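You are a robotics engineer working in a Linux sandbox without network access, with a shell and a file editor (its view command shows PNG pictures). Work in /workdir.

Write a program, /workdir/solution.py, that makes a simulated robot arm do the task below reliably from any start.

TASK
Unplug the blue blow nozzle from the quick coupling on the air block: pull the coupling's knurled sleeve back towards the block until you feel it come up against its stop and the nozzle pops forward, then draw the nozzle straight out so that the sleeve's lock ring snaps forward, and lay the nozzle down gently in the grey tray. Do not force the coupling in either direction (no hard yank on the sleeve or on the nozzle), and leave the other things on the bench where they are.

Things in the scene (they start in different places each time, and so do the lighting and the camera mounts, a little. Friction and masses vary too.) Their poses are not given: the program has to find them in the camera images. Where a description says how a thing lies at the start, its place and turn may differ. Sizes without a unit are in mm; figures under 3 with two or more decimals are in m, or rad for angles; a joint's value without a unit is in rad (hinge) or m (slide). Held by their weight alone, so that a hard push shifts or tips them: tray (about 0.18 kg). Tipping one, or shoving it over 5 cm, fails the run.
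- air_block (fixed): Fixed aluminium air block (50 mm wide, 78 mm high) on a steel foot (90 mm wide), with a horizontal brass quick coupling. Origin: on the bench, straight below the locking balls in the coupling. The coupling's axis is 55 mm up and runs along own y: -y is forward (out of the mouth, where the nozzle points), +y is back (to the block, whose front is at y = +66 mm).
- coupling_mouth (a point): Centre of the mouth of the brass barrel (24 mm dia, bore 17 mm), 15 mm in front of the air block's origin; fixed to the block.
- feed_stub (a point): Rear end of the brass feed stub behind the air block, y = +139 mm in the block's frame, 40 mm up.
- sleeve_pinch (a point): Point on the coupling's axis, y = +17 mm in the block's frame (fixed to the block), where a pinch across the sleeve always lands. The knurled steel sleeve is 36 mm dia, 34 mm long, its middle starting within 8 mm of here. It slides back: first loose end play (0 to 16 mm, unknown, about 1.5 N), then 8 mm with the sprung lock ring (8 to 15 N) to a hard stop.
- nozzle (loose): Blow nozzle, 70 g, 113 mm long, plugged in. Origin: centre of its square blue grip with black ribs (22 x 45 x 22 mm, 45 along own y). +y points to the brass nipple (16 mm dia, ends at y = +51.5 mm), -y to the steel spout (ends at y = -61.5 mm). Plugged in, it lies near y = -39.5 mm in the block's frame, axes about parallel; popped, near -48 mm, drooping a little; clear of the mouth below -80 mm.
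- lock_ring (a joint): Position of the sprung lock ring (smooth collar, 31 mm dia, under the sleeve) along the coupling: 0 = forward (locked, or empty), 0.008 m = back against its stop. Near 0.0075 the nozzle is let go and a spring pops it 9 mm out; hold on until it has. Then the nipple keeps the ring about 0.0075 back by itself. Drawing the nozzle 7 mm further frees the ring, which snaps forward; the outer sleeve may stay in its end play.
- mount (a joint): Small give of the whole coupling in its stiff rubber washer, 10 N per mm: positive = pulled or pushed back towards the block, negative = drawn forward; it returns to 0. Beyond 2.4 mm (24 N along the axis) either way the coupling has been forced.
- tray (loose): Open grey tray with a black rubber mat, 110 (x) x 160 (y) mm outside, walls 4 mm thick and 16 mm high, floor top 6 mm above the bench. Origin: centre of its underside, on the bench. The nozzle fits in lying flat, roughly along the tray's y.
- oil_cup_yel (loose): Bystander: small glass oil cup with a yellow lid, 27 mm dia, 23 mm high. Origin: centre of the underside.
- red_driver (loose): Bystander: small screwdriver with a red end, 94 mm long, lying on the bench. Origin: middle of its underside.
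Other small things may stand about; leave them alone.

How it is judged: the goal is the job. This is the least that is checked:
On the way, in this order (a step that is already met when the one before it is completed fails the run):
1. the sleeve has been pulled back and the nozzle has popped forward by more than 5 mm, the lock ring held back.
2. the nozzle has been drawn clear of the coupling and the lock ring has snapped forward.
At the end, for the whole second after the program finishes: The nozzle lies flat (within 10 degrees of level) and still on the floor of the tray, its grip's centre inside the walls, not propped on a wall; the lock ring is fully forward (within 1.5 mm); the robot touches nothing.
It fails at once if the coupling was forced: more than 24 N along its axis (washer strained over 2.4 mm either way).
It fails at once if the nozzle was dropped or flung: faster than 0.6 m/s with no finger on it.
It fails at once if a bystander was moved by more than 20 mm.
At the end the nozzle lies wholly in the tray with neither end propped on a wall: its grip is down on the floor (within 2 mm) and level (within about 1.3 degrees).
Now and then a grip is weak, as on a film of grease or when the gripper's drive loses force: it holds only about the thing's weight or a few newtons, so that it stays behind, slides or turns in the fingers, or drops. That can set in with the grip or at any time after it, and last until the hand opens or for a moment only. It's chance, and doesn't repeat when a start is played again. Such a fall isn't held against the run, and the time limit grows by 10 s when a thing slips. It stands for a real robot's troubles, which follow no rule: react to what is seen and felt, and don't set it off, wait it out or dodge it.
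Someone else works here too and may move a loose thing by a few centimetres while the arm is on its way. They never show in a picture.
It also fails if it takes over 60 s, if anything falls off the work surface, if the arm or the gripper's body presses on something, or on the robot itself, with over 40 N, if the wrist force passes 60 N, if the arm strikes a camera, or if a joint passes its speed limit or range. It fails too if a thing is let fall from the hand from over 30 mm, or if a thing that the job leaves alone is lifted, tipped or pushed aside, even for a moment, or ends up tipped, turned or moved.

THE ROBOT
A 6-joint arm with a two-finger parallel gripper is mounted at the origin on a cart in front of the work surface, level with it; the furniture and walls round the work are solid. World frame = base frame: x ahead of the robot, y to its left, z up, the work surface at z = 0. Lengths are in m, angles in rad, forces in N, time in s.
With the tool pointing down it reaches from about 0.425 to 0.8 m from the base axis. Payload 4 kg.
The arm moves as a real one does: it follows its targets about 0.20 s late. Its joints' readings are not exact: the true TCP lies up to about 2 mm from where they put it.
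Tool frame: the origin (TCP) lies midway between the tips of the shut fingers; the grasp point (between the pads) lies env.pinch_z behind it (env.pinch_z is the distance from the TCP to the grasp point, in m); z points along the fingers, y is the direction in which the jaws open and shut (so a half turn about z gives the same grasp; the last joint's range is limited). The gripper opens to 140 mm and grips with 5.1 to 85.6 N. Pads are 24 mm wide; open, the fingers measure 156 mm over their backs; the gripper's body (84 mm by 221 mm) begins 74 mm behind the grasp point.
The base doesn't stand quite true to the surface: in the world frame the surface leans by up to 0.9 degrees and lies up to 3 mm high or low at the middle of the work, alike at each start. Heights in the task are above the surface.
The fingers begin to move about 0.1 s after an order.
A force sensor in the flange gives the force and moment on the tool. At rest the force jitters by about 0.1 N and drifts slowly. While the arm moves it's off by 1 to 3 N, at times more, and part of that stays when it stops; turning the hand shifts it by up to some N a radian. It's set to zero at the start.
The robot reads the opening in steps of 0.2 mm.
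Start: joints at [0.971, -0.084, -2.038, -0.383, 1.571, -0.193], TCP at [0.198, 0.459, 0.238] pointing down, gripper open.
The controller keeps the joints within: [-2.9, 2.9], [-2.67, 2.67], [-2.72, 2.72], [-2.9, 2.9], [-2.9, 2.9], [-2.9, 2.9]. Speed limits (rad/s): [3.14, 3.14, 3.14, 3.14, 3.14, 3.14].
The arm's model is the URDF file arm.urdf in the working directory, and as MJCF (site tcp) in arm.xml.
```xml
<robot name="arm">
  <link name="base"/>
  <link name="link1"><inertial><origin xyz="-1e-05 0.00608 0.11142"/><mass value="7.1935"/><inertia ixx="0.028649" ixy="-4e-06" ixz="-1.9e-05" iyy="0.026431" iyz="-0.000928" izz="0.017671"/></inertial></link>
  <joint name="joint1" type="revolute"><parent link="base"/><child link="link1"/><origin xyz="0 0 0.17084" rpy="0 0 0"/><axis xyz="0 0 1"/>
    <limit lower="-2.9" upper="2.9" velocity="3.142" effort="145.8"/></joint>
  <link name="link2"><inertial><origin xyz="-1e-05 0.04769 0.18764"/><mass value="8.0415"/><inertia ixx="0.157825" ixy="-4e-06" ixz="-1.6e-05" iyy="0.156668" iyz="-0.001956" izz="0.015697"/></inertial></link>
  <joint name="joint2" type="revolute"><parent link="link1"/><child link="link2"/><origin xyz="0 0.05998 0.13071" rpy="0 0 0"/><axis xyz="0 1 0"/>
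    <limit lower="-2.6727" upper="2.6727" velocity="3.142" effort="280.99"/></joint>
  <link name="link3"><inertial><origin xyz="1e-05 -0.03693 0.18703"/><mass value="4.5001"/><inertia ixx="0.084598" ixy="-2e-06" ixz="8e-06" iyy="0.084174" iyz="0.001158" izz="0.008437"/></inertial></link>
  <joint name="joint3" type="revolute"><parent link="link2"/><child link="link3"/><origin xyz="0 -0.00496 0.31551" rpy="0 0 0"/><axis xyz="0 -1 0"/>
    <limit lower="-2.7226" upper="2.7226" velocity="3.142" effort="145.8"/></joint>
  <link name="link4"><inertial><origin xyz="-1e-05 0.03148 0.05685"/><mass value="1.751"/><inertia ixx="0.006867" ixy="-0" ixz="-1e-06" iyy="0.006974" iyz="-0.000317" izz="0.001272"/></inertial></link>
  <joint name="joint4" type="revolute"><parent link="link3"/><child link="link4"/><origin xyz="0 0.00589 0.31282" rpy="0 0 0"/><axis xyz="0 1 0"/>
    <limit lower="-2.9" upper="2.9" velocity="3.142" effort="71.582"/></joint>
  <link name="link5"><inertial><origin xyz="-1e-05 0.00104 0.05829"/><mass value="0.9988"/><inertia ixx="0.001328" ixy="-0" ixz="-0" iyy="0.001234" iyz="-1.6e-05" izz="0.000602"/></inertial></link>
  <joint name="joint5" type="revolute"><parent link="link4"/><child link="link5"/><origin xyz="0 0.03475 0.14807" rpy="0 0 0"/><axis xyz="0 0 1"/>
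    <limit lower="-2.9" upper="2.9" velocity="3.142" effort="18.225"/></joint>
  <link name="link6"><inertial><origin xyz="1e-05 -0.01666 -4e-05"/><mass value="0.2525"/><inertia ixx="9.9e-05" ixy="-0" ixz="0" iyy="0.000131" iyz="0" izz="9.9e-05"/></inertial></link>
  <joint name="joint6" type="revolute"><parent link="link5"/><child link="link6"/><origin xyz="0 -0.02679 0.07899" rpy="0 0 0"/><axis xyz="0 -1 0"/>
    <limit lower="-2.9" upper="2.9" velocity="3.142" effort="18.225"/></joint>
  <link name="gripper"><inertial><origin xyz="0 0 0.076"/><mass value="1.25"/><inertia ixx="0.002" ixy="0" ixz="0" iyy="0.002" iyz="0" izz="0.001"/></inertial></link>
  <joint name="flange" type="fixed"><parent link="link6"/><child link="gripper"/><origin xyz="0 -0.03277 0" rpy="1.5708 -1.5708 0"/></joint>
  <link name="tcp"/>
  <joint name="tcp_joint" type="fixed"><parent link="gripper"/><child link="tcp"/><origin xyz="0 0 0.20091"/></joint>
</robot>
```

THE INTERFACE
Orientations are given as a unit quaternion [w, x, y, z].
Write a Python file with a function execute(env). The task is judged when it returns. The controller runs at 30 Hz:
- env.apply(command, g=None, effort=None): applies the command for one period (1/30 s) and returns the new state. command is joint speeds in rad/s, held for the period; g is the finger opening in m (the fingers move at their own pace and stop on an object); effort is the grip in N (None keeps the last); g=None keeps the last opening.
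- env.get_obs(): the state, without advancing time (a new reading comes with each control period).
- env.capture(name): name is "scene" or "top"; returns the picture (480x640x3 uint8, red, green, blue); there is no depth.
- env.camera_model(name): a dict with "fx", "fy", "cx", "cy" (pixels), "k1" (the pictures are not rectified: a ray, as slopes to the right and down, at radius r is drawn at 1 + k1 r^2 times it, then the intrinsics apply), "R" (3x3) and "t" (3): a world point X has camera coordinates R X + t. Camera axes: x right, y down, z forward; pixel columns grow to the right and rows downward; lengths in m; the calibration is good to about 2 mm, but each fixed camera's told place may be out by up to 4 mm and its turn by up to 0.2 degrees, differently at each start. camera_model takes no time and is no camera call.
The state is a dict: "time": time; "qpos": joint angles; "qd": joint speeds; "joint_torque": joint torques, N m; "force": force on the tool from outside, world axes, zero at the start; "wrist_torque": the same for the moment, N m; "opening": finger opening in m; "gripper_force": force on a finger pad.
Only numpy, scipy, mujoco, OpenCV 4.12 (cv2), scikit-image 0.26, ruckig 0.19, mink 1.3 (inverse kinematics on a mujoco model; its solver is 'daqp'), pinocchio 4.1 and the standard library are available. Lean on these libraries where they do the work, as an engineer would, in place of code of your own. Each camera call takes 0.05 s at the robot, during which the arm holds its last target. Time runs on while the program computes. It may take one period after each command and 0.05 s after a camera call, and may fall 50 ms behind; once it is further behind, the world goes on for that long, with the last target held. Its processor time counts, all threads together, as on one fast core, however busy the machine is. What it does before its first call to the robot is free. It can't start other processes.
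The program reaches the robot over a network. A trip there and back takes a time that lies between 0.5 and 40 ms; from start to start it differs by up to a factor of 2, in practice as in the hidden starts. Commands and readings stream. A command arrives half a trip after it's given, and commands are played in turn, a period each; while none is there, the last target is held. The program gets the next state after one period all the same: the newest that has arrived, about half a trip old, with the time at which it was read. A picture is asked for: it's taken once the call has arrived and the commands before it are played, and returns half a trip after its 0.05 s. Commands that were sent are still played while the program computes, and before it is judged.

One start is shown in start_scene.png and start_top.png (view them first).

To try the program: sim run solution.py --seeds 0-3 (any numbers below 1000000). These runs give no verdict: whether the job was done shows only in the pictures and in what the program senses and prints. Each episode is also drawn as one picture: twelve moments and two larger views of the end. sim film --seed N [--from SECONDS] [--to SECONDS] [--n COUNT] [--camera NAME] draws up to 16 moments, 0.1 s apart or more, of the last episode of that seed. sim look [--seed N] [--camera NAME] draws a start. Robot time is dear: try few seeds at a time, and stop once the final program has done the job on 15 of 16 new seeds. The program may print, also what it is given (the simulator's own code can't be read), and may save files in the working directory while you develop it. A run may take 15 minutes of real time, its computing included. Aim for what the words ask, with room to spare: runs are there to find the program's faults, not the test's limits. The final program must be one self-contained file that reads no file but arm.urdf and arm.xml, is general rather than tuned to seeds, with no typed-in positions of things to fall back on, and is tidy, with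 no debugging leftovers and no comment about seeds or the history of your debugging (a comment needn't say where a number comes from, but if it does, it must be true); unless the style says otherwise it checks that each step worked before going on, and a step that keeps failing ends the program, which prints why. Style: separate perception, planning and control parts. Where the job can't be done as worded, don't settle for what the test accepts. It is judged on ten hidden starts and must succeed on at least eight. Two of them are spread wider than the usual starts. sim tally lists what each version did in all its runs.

View /workdir/start_scene.png

View /workdir/start_top.png

```bash
cd /workdir; ls -la; cat arm.xml; sim --help; nproc; python -V
```

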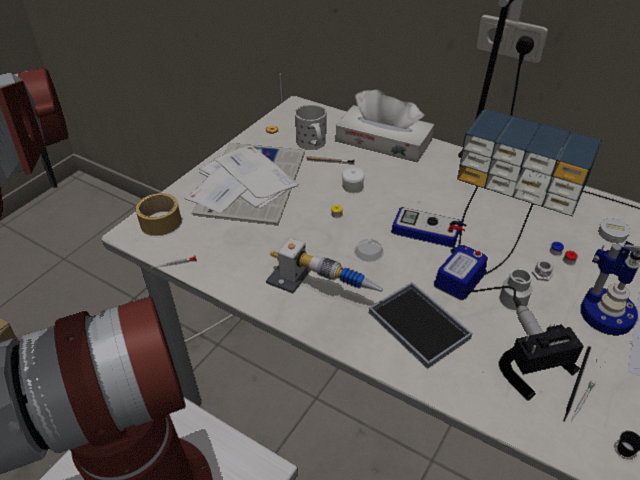

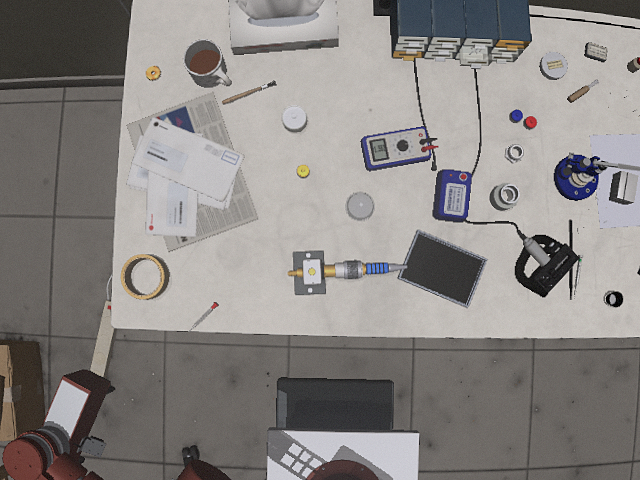

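```text
total 1008
drwxr-xr-x  3 agent agent   4096 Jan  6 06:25 .
drwxr-xr-x 23 root  root    4096 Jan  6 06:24 ..
-rw-r--r--  1 agent agent   3069 Jan  1  1970 arm.urdf
-rw-r--r--  1 agent agent   2104 Jan  1  1970 arm.xml
drwxr-xr-x  2 agent agent   4096 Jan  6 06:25 pics
-rw-r--r--  1 agent agent 484452 Jan  1  1970 start_scene.png
-rw-r--r--  1 agent agent 520378 Jan  1  1970 start_top.png
<mujoco model="arm">
  <compiler angle="radian" eulerseq="XYZ"/>
  <worldbody>
    <body name="link1" pos="0 0 0.17084" euler="0 0 0">
      <joint name="joint1" axis="0 0 1" range="-2.9 2.9" armature="2.16"/>
      <inertial pos="-1e-05 0.00608 0.11142" mass="7.1935" fullinertia="0.028649 0.026431 0.017671 -4e-06 -1.9e-05 -0.000928"/>
      <body name="link2" pos="0 0.05998 0.13071" euler="0 0 0">
        <joint name="joint2" axis="0 1 0" range="-2.6727 2.6727" armature="5.34"/>
        <inertial pos="-1e-05 0.04769 0.18764" mass="8.0415" fullinertia="0.157825 0.156668 0.015697 -4e-06 -1.6e-05 -0.001956"/>
        <body name="link3" pos="0 -0.00496 0.31551" euler="0 0 0">
          <joint name="joint3" axis="0 -1 0" range="-2.7226 2.7226" armature="1.9"/>
          <inertial pos="1e-05 -0.03693 0.18703" mass="4.5001" fullinertia="0.084598 0.084174 0.008437 -2e-06 8e-06 0.001158"/>
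          <body name="link4" pos="0 0.00589 0.31282" euler="0 0 0">
            <joint name="joint4" axis="0 1 0" range="-2.9 2.9" armature="0.581"/>
            <inertial pos="-1e-05 0.03148 0.05685" mass="1.751" fullinertia="0.006867 0.006974 0.001272 -0 -1e-06 -0.000317"/>
            <body name="link5" pos="0 0.03475 0.14807" euler="0 0 0">
              <joint name="joint5" axis="0 0 1" range="-2.9 2.9" armature="0.115"/>
              <inertial pos="-1e-05 0.00104 0.05829" mass="0.9988" fullinertia="0.001328 0.001234 0.000602 -0 -0 -1.6e-05"/>
              <body name="link6" pos="0 -0.02679 0.07899" euler="0 0 0">
                <joint name="joint6" axis="0 -1 0" range="-2.9 2.9" armature="0.103"/>
                <inertial pos="1e-05 -0.01666 -4e-05" mass="0.2525" fullinertia="9.9e-05 0.000131 9.9e-05 -0 0 0"/>
                <body name="gripper" pos="0 -0.03277 0" euler="1.5708 -1.5708 0">
                  <inertial pos="0 0 0.076" mass="1.25" diaginertia="0.002 0.002 0.001"/>
                  <site name="tcp" pos="0 0 0.20091"/>
                </body>
              </body>
            </body>
          </body>
        </body>
      </body>
    </body>
  </worldbody>
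</mujoco>usage: sim [-h] {run,look,film,tally} ...

positional arguments:
  {run,look,film,tally}

options:
  -h, --help            show this help message and exit
4
Python 3.13.15
```

```bash
cd /workdir; for c in run look film tally; do sim $c --help; done; ls pics; sim look --seed 1; ls pics
```

```text
usage: sim run [-h] [--seeds SEEDS] [--film] program

positional arguments:
  program

options:
  -h, --help     show this help message and exit
  --seeds SEEDS
  --film
usage: sim look [-h] [--seed SEED] [--camera CAMERA]

options:
  -h, --help       show this help message and exit
  --seed SEED
  --camera CAMERA
usage: sim film [-h] [--seed SEED] [--from START] [--to STOP] [--n N]
                [--camera CAMERA]

options:
  -h, --help       show this help message and exit
  --seed SEED
  --from START
  --to STOP
  --n N
  --camera CAMERA
usage: sim tally [-h] [program]

positional arguments:
  program

options:
  -h, --help  show this help message and exit
picture: /workdir/pics/look_1.png
look_1.png
```

View /workdir/pics/look_1.png

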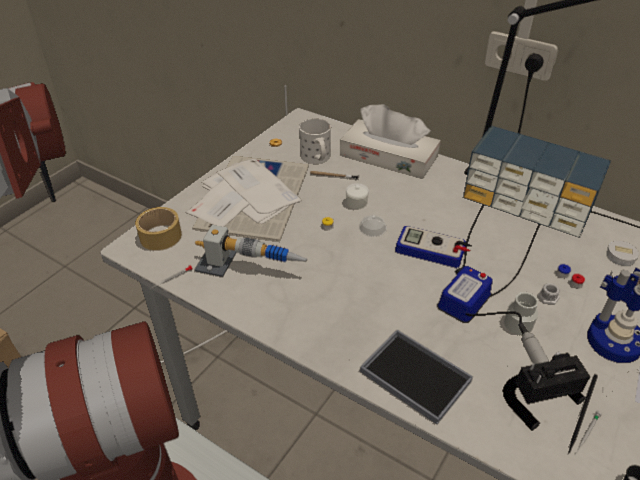

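```bash
cd /workdir; mkdir -p data; cat > grab.py <<'E'
import numpy as np, pickle, os, time
def execute(env):
    d={}
    for n in ("top","scene"):
        d[n]=[env.capture(n) for _ in range(3)]; d[n+"_cam"]=env.camera_model(n)
    d["obs"]=env.get_obs(); d["pinch_z"]=env.pinch_z
    k=len(os.listdir("data"))
    fn="data/g_%d_%d.pkl"%(time.time()*1000,os.getpid())
    pickle.dump(d,open(fn,"wb"))
    print(fn,d["obs"],d["pinch_z"],d["top_cam"],d["scene_cam"],[a for a in dir(env) if a[0]!="_"])
E
time sim run grab.py --seeds 0-1; ls data
```

```text
seed 0: ran (1.6 s)
  peaks (forces smoothed over 0.04 s; joint_speed as a share of its limit): {'wrist_N': 0.1, 'joint_speed': 0.0}
  printed:
    data/g_1799216774092_990.pkl {'time': 0.3, 'qpos': array([ 0.97052061, -0.07912606, -2.03792495, -0.37863072,  1.57084411,
           -0.19250078]), 'qd': array([ 2.56964346e-04,  3.31714127e-03,  2.22587814e-03,  2.53267994e-03,
            9.29335028e-05, -4.22830699e-03]), 'joint_torque': array([ -0.12679377, -23.79431489,  27.60774961,  -6.04697825,
             0.09902324,  -0.08560083]), 'force': array([-0.10465065, -0.1756497 , -0.00065306]), 'wrist_torque': array([-0.01126629, -0.00404933,  0.00021764]), 'gripper_force': 0.0, 'opening': 0.14041499999999998} 0.0115 {'fx': 670.9637922050014, 'fy': 670.9637922050014, 'cx': 319.6439579227456, 'cy': 239.94728504815845, 'k1': -0.2541977749498604, 'R': array([[ 0.00409256, -0.99997233, -0.00621198],
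           [-0.99696999, -0.00359756, -0.07770388],
           [ 0.07767938,  0.00651116, -0.99695713]]), 't': array([0.07070883, 0.56770627, 1.33416457])} {'fx': 578.1493116062669, 'fy': 578.1493116062669, 'cx': 321.2860097213919, 'cy': 246.24716824703998, 'k1': -0.0610838743611022, 'R': array([[ 0.53586692, -0.84368074, -0.03239532],
           [-0.5838709 , -0.34258623, -0.73602272],
           [ 0.60987001,  0.41332491, -0.67618126]]), 't': array([-0.25049888,  0.37388036,  0.83121259])} ['IKError', 'apply', 'camera_model', 'capture', 'get_obs', 'pinch_z']
seed 1: ran (1.6 s)
  peaks (forces smoothed over 0.04 s; joint_speed as a share of its limit): {'wrist_N': 0.1, 'joint_speed': 0.0}
  printed:
    data/g_1799216771105_991.pkl {'time': 0.3, 'qpos': array([ 0.97051107, -0.07912183, -2.03791091, -0.37865584,  1.57082032,
           -0.19248566]), 'qd': array([-0.00019305,  0.0013164 , -0.00210712,  0.00424075, -0.00040618,
           -0.00267295]), 'joint_torque': array([-8.53660007e-02, -2.37998457e+01,  2.75253406e+01, -6.03039428e+00,
           -5.39995199e-02,  1.76587888e-02]), 'force': array([-0.15832725, -0.06325715,  0.01328937]), 'wrist_torque': array([-7.40029449e-05, -2.42774008e-03,  5.84106000e-04]), 'gripper_force': 0.0, 'opening': 0.14041499999999998} 0.0115 {'fx': 670.9637922050014, 'fy': 670.9637922050014, 'cx': 319.6439579227456, 'cy': 239.94728504815845, 'k1': -0.2541977749498604, 'R': array([[-1.93562866e-02, -9.99811982e-01, -1.15495528e-03],
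           [-9.98410392e-01,  1.93902856e-02, -5.29216917e-02],
           [ 5.29341364e-02,  1.28751917e-04, -9.98597998e-01]]), 't': array([0.06320171, 0.5351316 , 1.34515524])} {'fx': 578.1493116062669, 'fy': 578.1493116062669, 'cx': 321.2860097213919, 'cy': 246.24716824703998, 'k1': -0.0610838743611022, 'R': array([[ 0.5477928 , -0.83653263, -0.01167057],
           [-0.56493558, -0.35957991, -0.74266418],
           [ 0.61706632,  0.41341922, -0.66956233]]), 't': array([-0.25626836,  0.39357303,  0.81320892])} ['IKError', 'apply', 'camera_model', 'capture', 'get_obs', 'pinch_z']
2 run
g_1799216771105_991.pkl
g_1799216774092_990.pkl

real	0m22.903s
user	0m0.072s
sys	0m0.028s
```

```bash
cd /workdir; sed -i 's/print(fn.*/print(fn)/' grab.py; sim run grab.py --seeds 2-15 > grab.log; cat grab.log | grep -E "seed|data" | paste - - | awk '{print $2,$NF}' | tr -d : > map.txt; echo "0 data/g_1799216774092_990.pkl
1 data/g_1799216771105_991.pkl" >> map.txt; while read s f; do mv $f data/s$s.pkl; done < map.txt; ls data
cat > sheet.py <<'E'
import pickle,numpy as np,cv2
for n,sl in (("top",np.s_[130:370,130:610]),("scene",np.s_[170:450,100:580])):
    ims=[pickle.load(open(f"data/s{s}.pkl","rb"))[n][0][sl] for s in range(16)]
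    cv2.imwrite(f"sheet_{n}.png",np.vstack([np.hstack(ims[i*4:i*4+4]) for i in range(4)])[...,::-1])
E
python sheet.py
```

View /workdir/sheet_top.png

View /workdir/sheet_scene.png

```text
s0.pkl
s1.pkl
s10.pkl
s11.pkl
s12.pkl
s13.pkl
s14.pkl
s15.pkl
s2.pkl
s3.pkl
s4.pkl
s5.pkl
s6.pkl
s7.pkl
s8.pkl
s9.pkl
```

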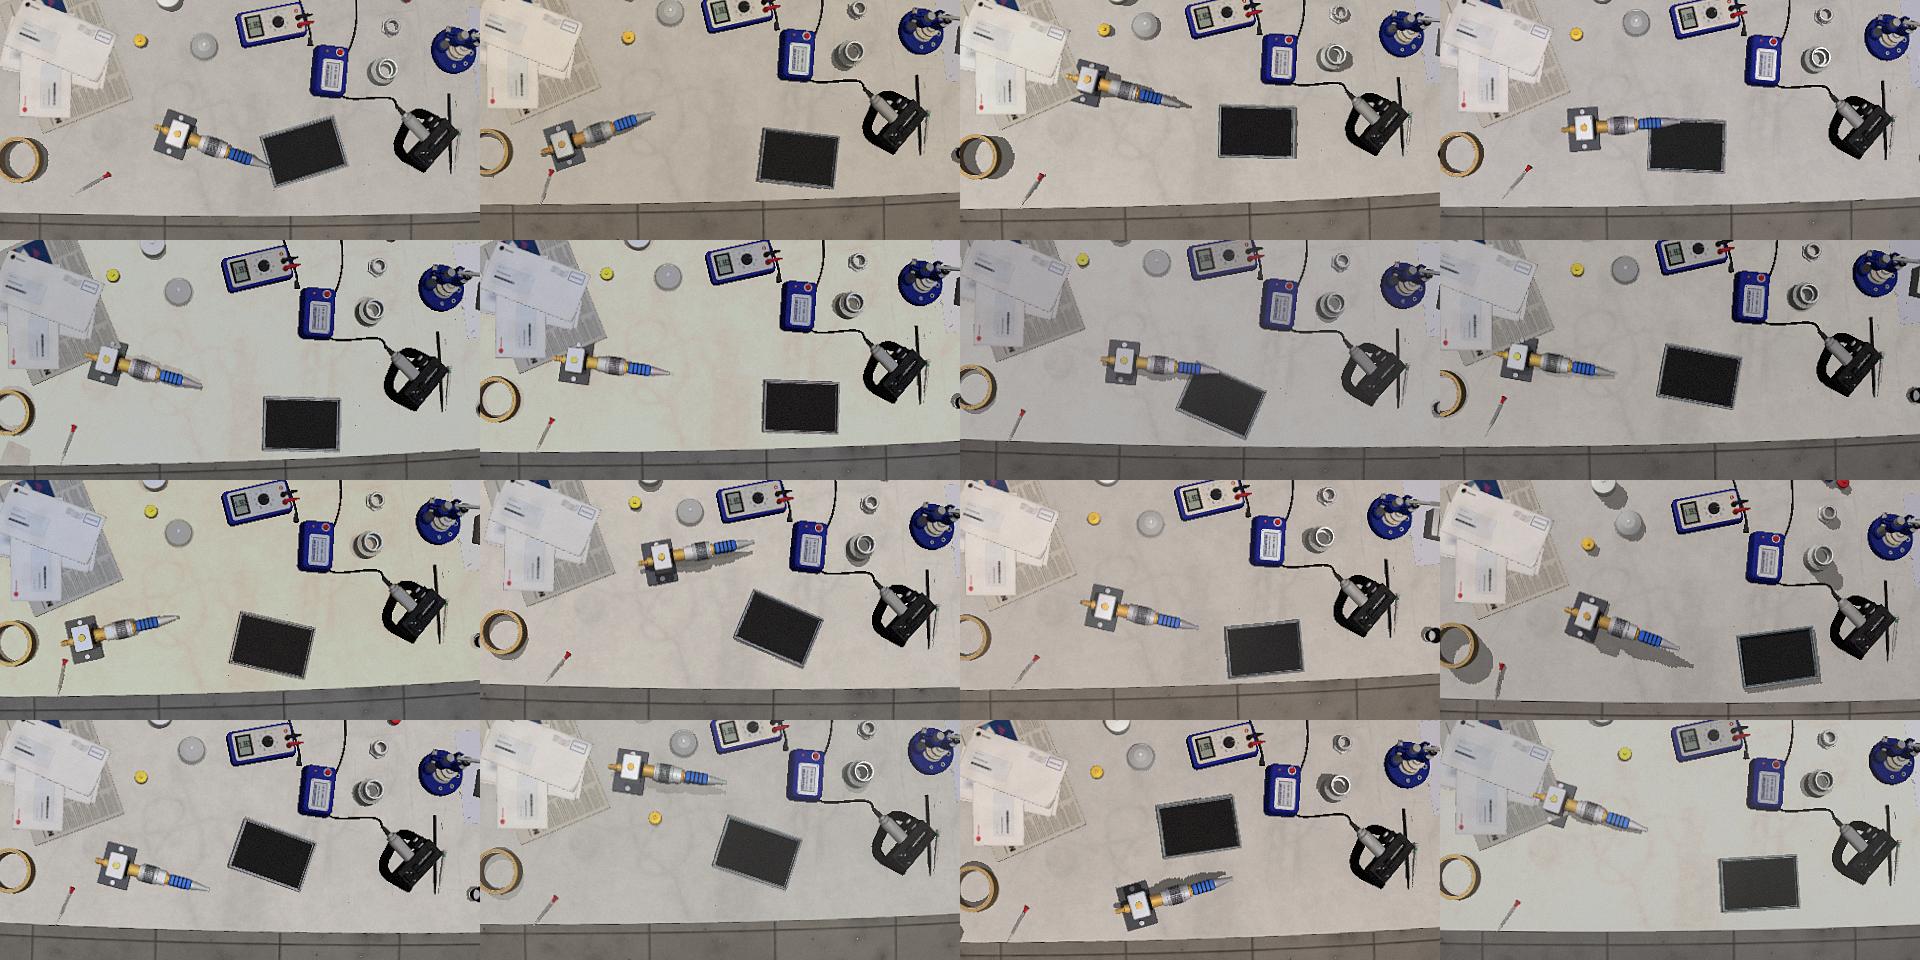

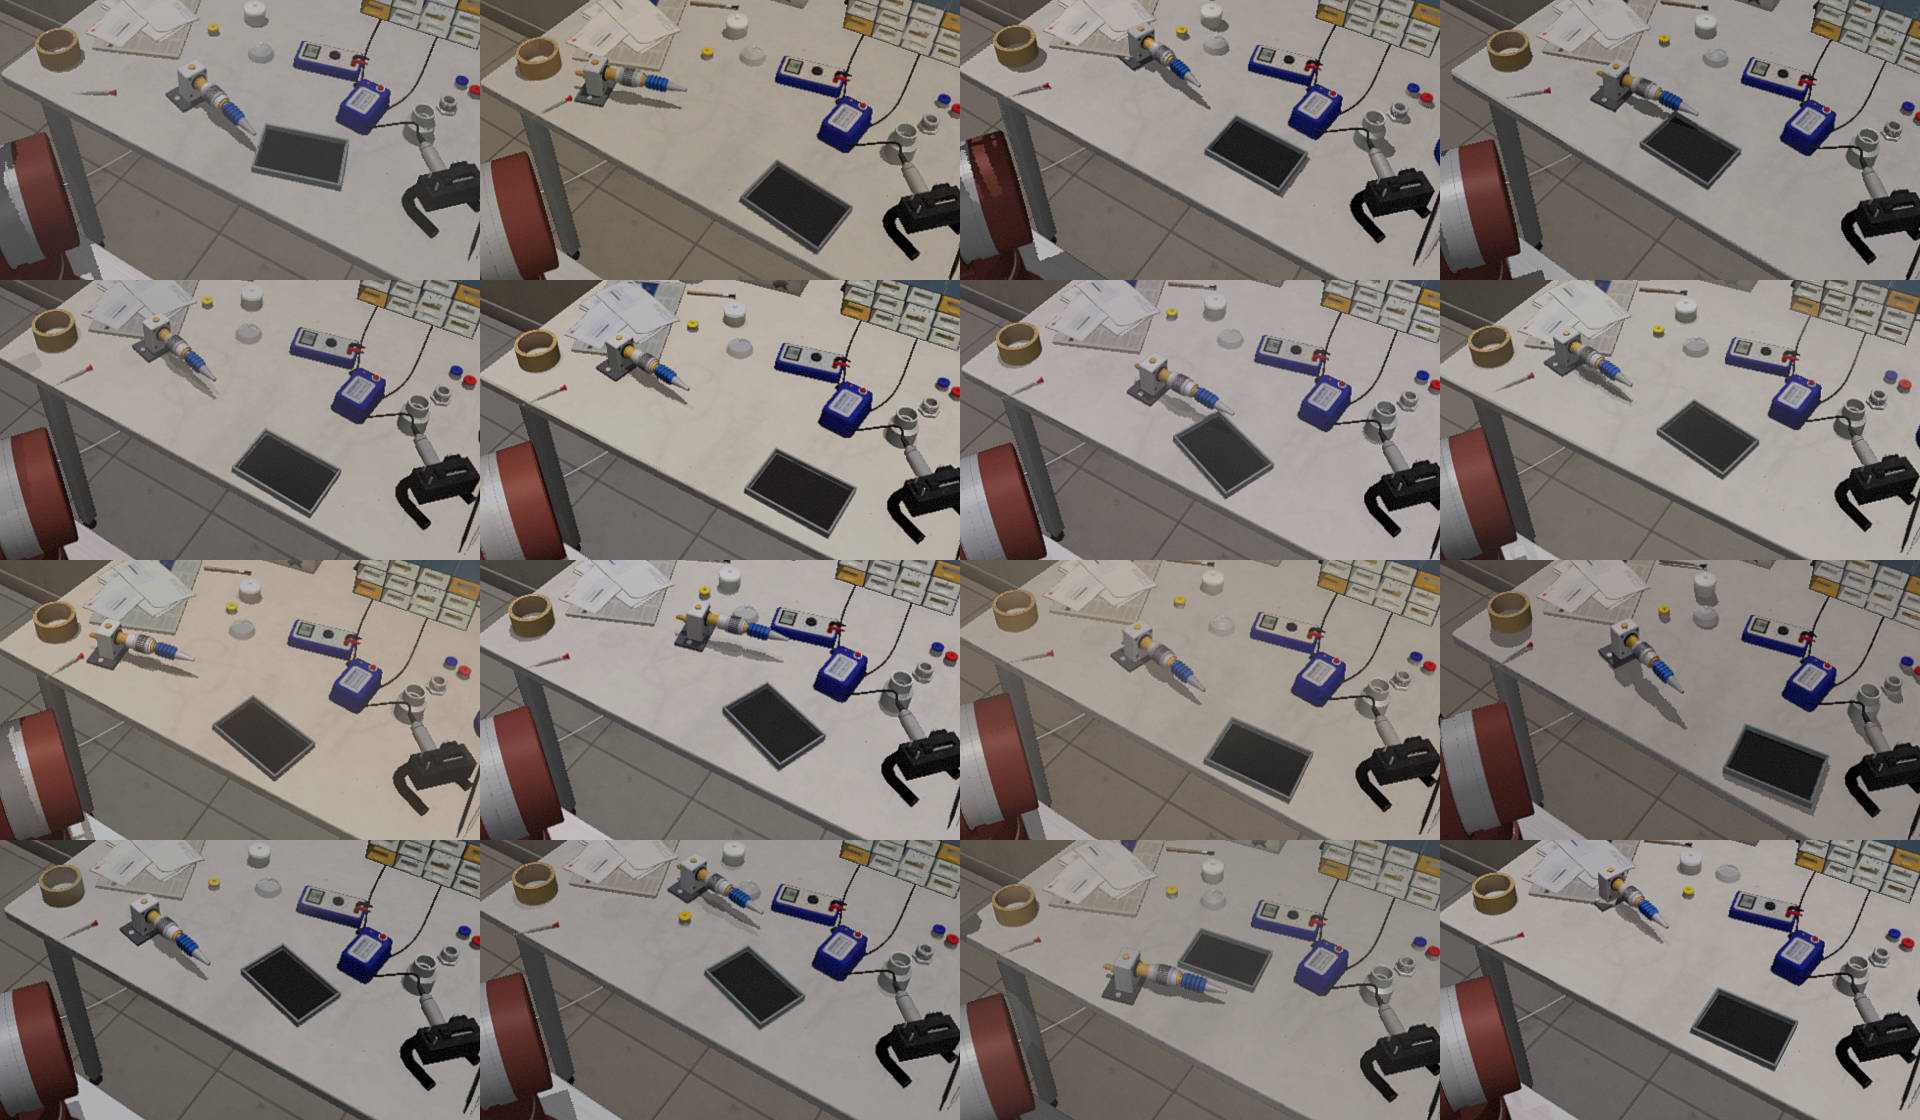

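```bash
cd /workdir; cat > zoom.py <<'E'
import pickle,numpy as np,cv2
rows=[]
for s,(a,b),(c,d) in ((0,(275,225),(255,215)),(3,(245,220),(240,215)),(6,(265,215),(255,235)),(11,(245,215),(245,215))):
    D=pickle.load(open(f"data/s{s}.pkl","rb"))
    r=[]
    for n,(x,y) in (("top",(a,b)),("scene",(c,d))):
        im=np.mean(D[n],0).astype(np.uint8)[y:y+85,x:x+150]
        r.append(cv2.resize(im,None,fx=6,fy=6,interpolation=cv2.INTER_CUBIC))
    rows.append(np.hstack(r))
    print(np.std(np.array(D['top'],float),0,ddof=1).mean())
cv2.imwrite("z.png",np.vstack(rows)[...,::-1])
E
python zoom.py
```

View /workdir/z.png

```text
2.079194158541503
2.092680174435927
2.174652164204953
2.144855754289983
```

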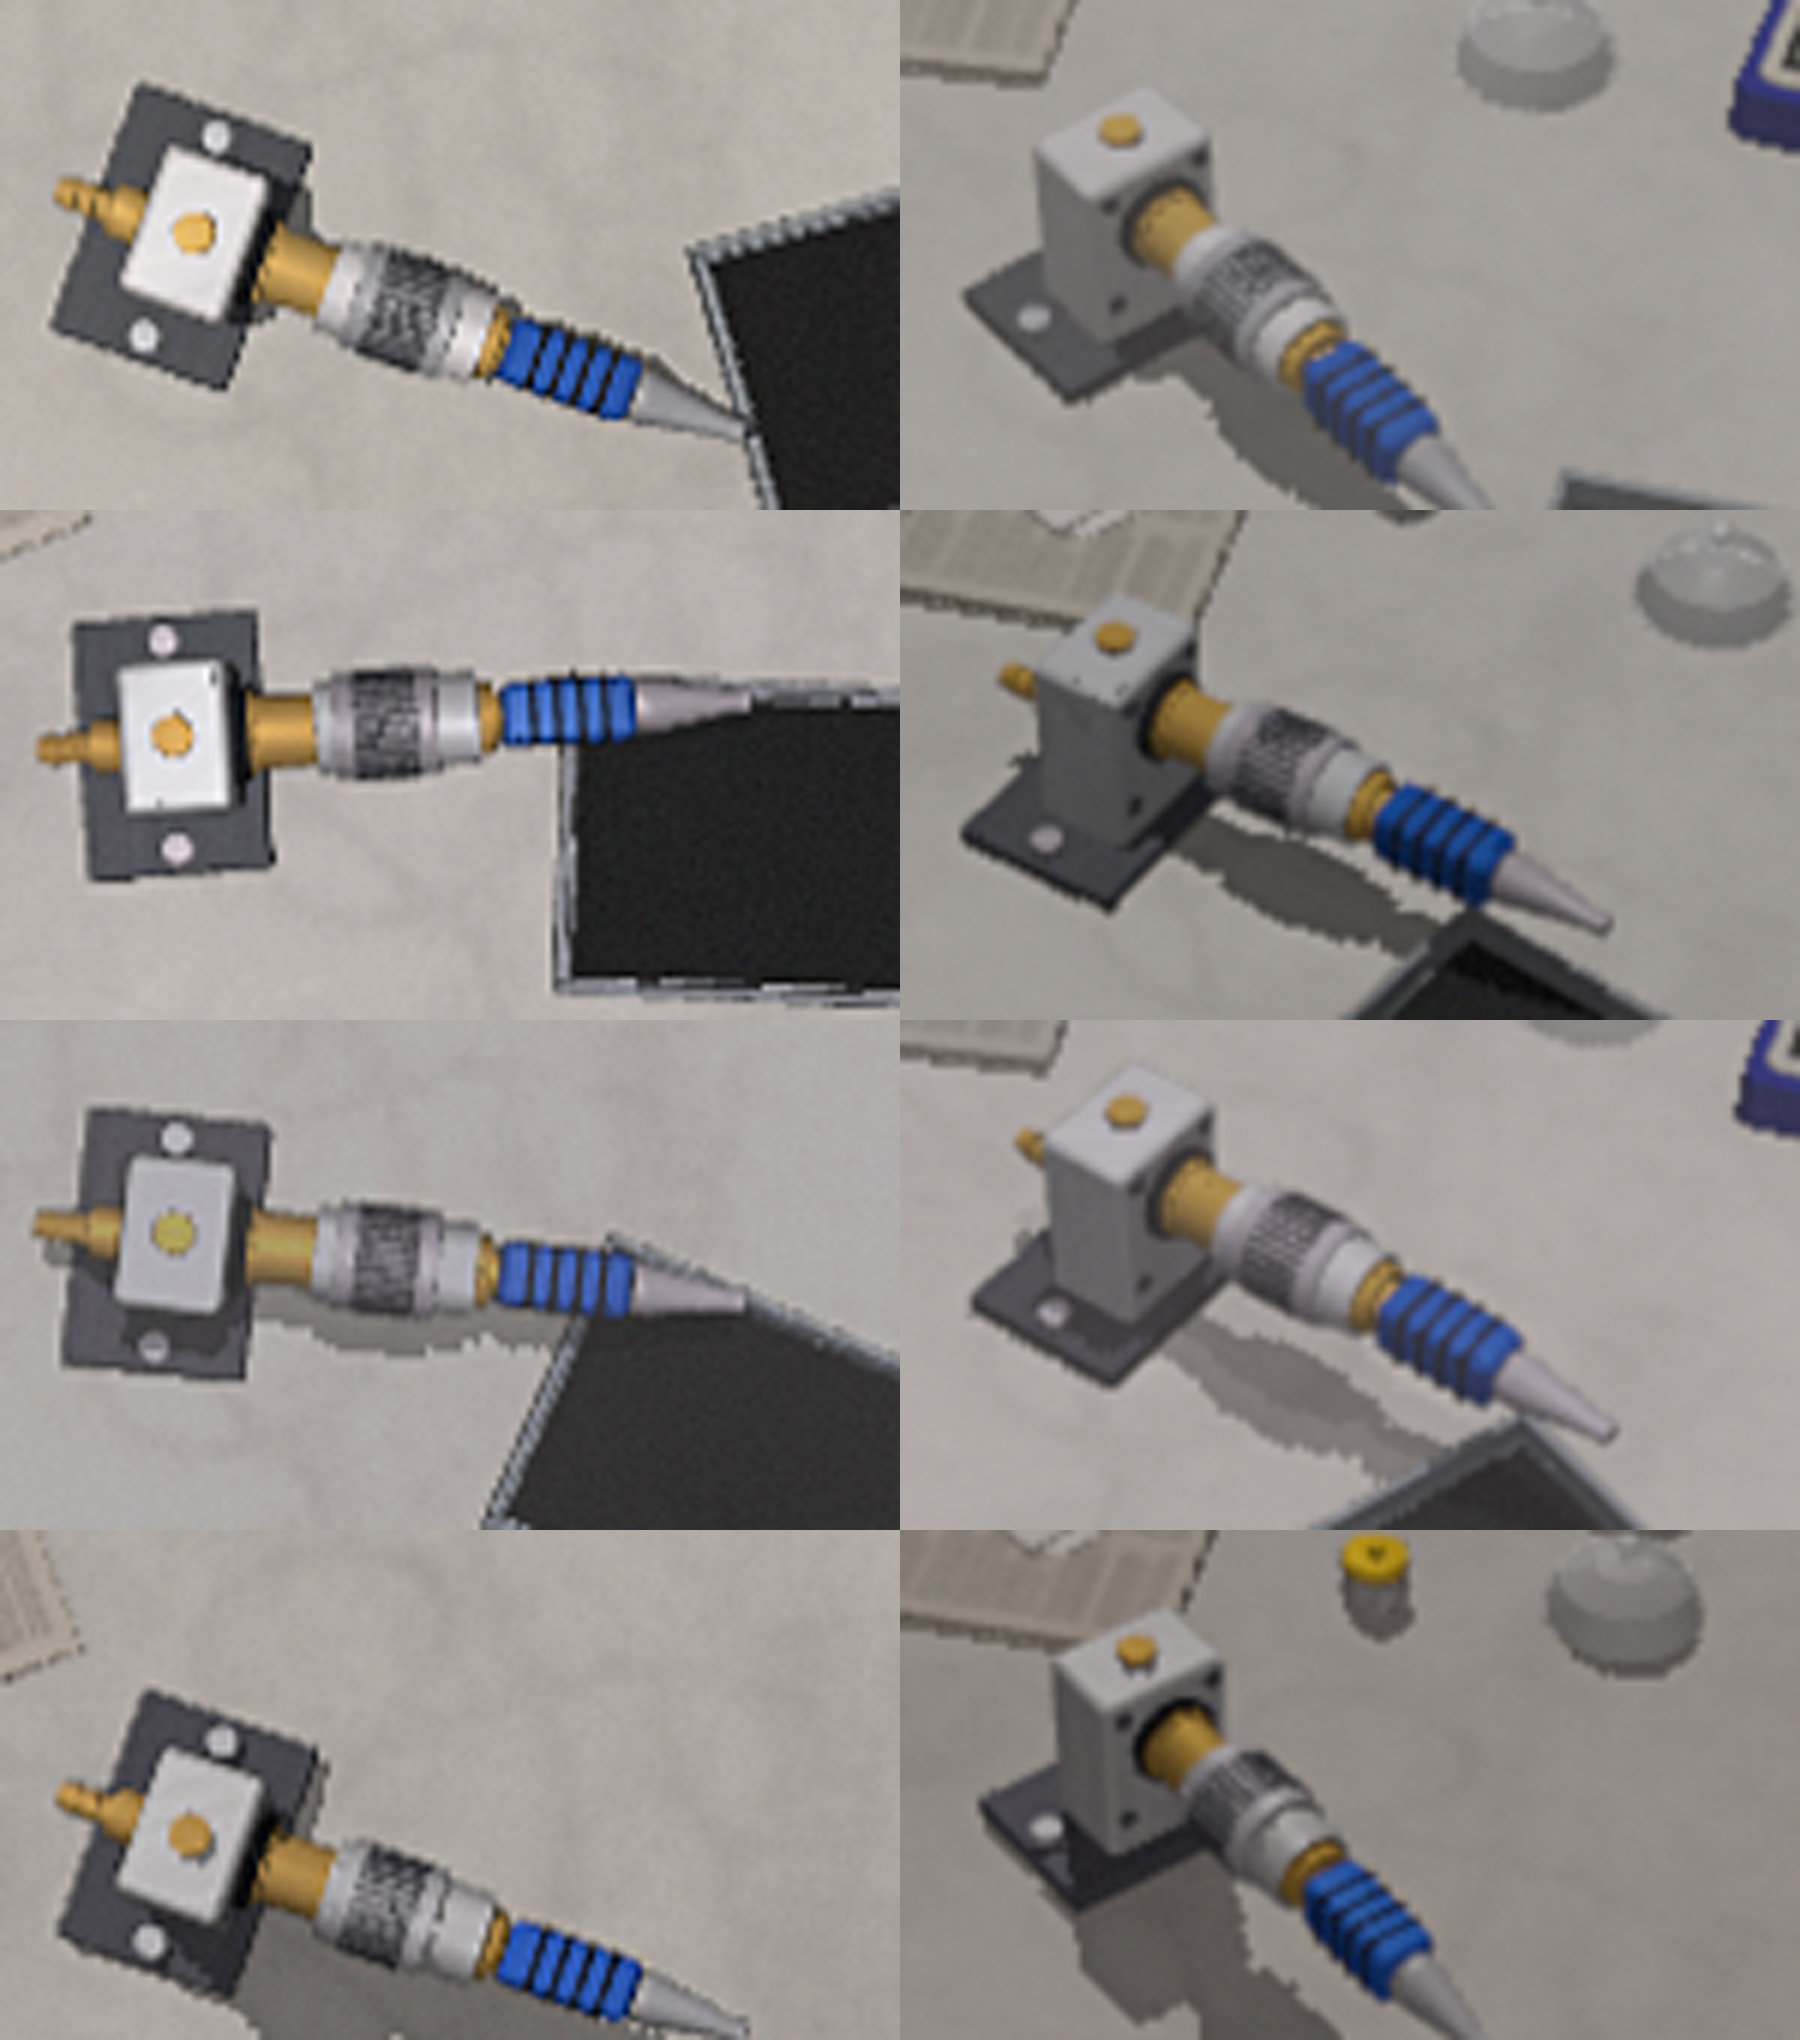

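```bash
cd /workdir; cat > p1.py <<'E'
import pickle,numpy as np,cv2
def ray(c,uv):
    K=np.array([[c['fx'],0,c['cx']],[0,c['fy'],c['cy']],[0,0,1]])
    n=cv2.undistortPointsIter(np.array(uv,float).reshape(-1,1,2),K,np.array([c['k1'],0,0,0]),None,None,(3,30,1e-9)).reshape(-1,2)
    return -c['R'].T@c['t'], np.c_[n,np.ones(len(n))]@c['R']
def onz(c,uv,z):
    o,d=ray(c,uv); return o+d*((z-o[2])/d[:,2:])
np.set_printoptions(precision=1,suppress=True,linewidth=200)
outs=[]
for s in range(16):
    D=pickle.load(open(f"data/s{s}.pkl","rb"))
    res={}
    for n in ("top","scene"):
        im=D[n][0]; hsv=cv2.cvtColor(cv2.GaussianBlur(im,(3,3),0.6),cv2.COLOR_RGB2HSV); c=D[n+"_cam"]
        blue=cv2.inRange(hsv,(100,120,50),(115,255,255)); brass=cv2.inRange(hsv,(12,110,70),(30,255,255))
        if s<4: 
            o=im.copy()//2; o[blue>0]=(0,255,255); o[brass>0]=(255,0,0); outs.append(o)
        m=cv2.morphologyEx(blue,cv2.MORPH_CLOSE,np.ones((3,3)))
        N,l,st,ce=cv2.connectedComponentsWithStats(m)
        i=1+np.argmax(st[1:,4]); 
        g=onz(c,ce[i],.055)[0]
        N2,l2,st2,ce2=cv2.connectedComponentsWithStats(brass)
        P=onz(c,ce2,.082); d=np.linalg.norm(P[:,:2]-g[:2],axis=1)
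        j=np.argmin(abs(d-.126)+(st2[:,4]<12)+(P[:,1]<g[1]+.1))
        res[n]=(g,P[j]); v=P[j]-g
        print(s,n,st[i,4],np.sort(st[1:,4])[-3:-1],np.median(hsv[(l==i)&(blue>0)],0),st2[j,4],np.median(hsv[l2==j],0),g*1e3,P[j]*1e3,round(d[j]*1e3,1),round(np.degrees(np.arctan2(-v[0],v[1])),2))
    print("     diff",(res['top'][0]-res['scene'][0])*1e3,(res['top'][1]-res['scene'][1])*1e3)
cv2.imwrite("z.png",np.vstack([np.hstack(outs[:4]),np.hstack(outs[4:])])[...,::-1])
E
python p1.py
```

View /workdir/z.png

```text
0 top 297 [  8 233] [110. 167.  88.] 155 [ 16. 148. 205.] [792.6 352.5  55. ] [883.7 412.5  82. ] 109.1 -56.64
0 scene 174 [4 4] [111.  145.  134.5] 16 [ 20.  131.  172.5] [474.4 -23.4  55. ] [513.9  96.   82. ] 125.7 -18.28
     diff [318.1 375.9  -0. ] [369.8 316.5   0. ]
1 top 292 [ 10 225] [109. 165.  82.] 151 [ 16. 154. 194.] [786.5 356.7  55. ] [877.8 416.5  82. ] 109.2 -56.75
1 scene 267 [251 265] [115. 213.  56.] 33 [ 20. 129. 106.] [ 768.  -480.8   55. ] [ 884.2 -329.1   82. ] 191.1 -37.43
     diff [ 18.5 837.4  -0. ] [ -6.3 745.6   0. ]
2 top 281 [  5 223] [110. 169.  89.] 146 [ 16.  149.5 211.5] [792.9 353.7  55. ] [884.1 413.8  82. ] 109.2 -56.59
2 scene 218 [ 85 112] [110.  194.5 113.5] 16 [ 19.  154.5 176. ] [569.3  63.5  55. ] [606.3 185.7  82. ] 127.7 -16.86
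     diff [223.7 290.2  -0. ] [277.8 228.1   0. ]
3 top 283 [  6 230] [110. 168.  90.] 144 [ 16. 147. 203.] [789.  349.1  55. ] [880.2 409.1  82. ] 109.2 -56.63
3 scene 255 [ 83 157] [109. 199. 102.] 19 [ 20. 154. 150.] [518.3  26.2  55. ] [511.5 154.9  82. ] 128.8 3.05
     diff [270.7 322.8  -0. ] [368.8 254.3   0. ]
4 top 310 [  8 225] [111. 182.  78.] 137 [ 21. 137. 183.] [785.1 351.6  55. ] [876.4 411.3  82. ] 109.1 -56.79
4 scene 139 [23 26] [111. 145. 136.] 14 [ 19.  143.5 169.5] [524.4  92.6  55. ] [556.7 212.9  82. ] 124.6 -15.03
     diff [260.7 259.   -0. ] [319.7 198.4   0. ]
5 top 291 [  4 220] [111. 185.  82.] 17 [ 12. 205.  72.] [787.7 351.4  55. ] [909.2 290.6  82. ] 135.8 -116.59
5 scene 220 [26 93] [109. 199. 131.] 17 [ 23. 148. 181.] [520.1 122.4  55. ] [539.4 248.6  82. ] 127.6 -8.69
     diff [267.6 228.9  -0. ] [369.7  42.    0. ]
6 top 237 [206] [112. 129.  76.] 122 [ 22. 131. 173.] [790.5 351.9  55. ] [881.  411.6  82. ] 108.5 -56.58
6 scene 191 [40 72] [112.  149.5 139. ] 17 [ 19. 135. 169.] [515.7 -22.9  55. ] [524.  105.2  82. ] 128.3 -3.7
     diff [274.8 374.7  -0. ] [357.1 306.4   0. ]
7 top 311 [  3 230] [110. 183.  75.] 152 [ 18. 144. 181.] [790.8 353.8  55. ] [881.7 414.2  82. ] 109.1 -56.4
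7 scene 148 [12 37] [111. 156. 146.] 15 [ 21. 141. 183.] [508.6 132.2  55. ] [529.3 255.   82. ] 124.5 -9.59
     diff [282.2 221.6  -0. ] [352.4 159.2   0. ]
8 top 313 [  5 214] [111. 184.  86.] 13 [ 12. 205.  72.] [788.1 352.7  55. ] [919.1 311.8  82. ] 137.2 -107.34
8 scene 123 [] [111. 140. 138.] 16 [ 19. 148. 175.] [504.8 144.9  55. ] [472.8 267.6  82. ] 126.9 14.62
     diff [283.3 207.8   0. ] [446.3  44.2   0. ]
9 top 294 [  3 221] [110. 178.  84.] 137 [ 22. 134. 203.] [794.1 353.2  55. ] [884.9 413.3  82. ] 108.9 -56.54
9 scene 256 [ 91 106] [110. 196. 110.] 19 [ 20. 140. 174.] [638.2 -33.   55. ] [613.6  94.2  82. ] 129.5 10.94
     diff [155.8 386.2   0. ] [271.2 319.1   0. ]
10 top 196 [ 9 28] [111. 145. 180.] 27 [ 19. 136. 230.] [485.    2.5  55. ] [516.5 129.2  82. ] 130.6 -13.97
10 scene 197 [ 51 138] [115. 209.  65.] 29 [ 20. 123. 123.] [ 770.  -481.4   55. ] [ 885.3 -329.6   82. ] 190.7 -37.22
     diff [-285.   483.9   -0. ] [-368.8  458.8    0. ]
11 top 293 [  6 232] [110. 172.  83.] 157 [ 16. 150. 190.] [782.3 350.6  55. ] [872.7 410.7  82. ] 108.5 -56.41
11 scene 245 [36 83] [109. 189. 117.] 20 [ 20. 159. 164.] [474.9  24.8  55. ] [515.8 144.4  82. ] 126.3 -18.86
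     diff [307.4 325.8  -0. ] [357.  266.3   0. ]
12 top 283 [  5 212] [110. 177.  86.] 140 [ 17. 145. 204.] [789.8 353.8  55. ] [880.9 413.7  82. ] 109.0 -56.69
12 scene 242 [5 5] [109.  206.  121.5] 15 [ 18. 132. 168.] [450.4  68.3  55. ] [478.2 191.4  82. ] 126.2 -12.74
     diff [339.5 285.6  -0. ] [402.8 222.4   0. ]
13 top 218 [1] [111. 152. 176.] 25 [ 20. 135. 223.] [643.   11.6  55. ] [664.5 139.4  82. ] 129.6 -9.56
13 scene 233 [ 93 167] [109. 200. 110.] 16 [ 20. 150. 155.] [640.6  14.   55. ] [662.3 140.3  82. ] 128.2 -9.75
     diff [ 2.4 -2.4 -0. ] [ 2.2 -0.9  0. ]
14 top 286 [ 12 228] [110. 167.  87.] 148 [ 16. 151. 194.] [786. 357.  55.] [876.2 417.2  82. ] 108.5 -56.28
14 scene 251 [28 38] [111.  142.  128.5] 25 [ 19. 135. 162.] [455.8 -37.8  55. ] [422.3  87.5  82. ] 129.7 14.99
     diff [330.1 394.8  -0. ] [454.  329.7   0. ]
15 top 206 [1 1] [109.  137.5 184. ] 18 [ 27.5 115.  193. ] [570.4  90.7  55. ] [611.4 214.3  82. ] 130.2 -18.38
15 scene 208 [36 88] [110. 203. 135.] 15 [ 20. 146. 171.] [572.8  88.9  55. ] [612.9 209.6  82. ] 127.2 -18.39
     diff [-2.4  1.8 -0. ] [-1.4  4.7  0. ]
```

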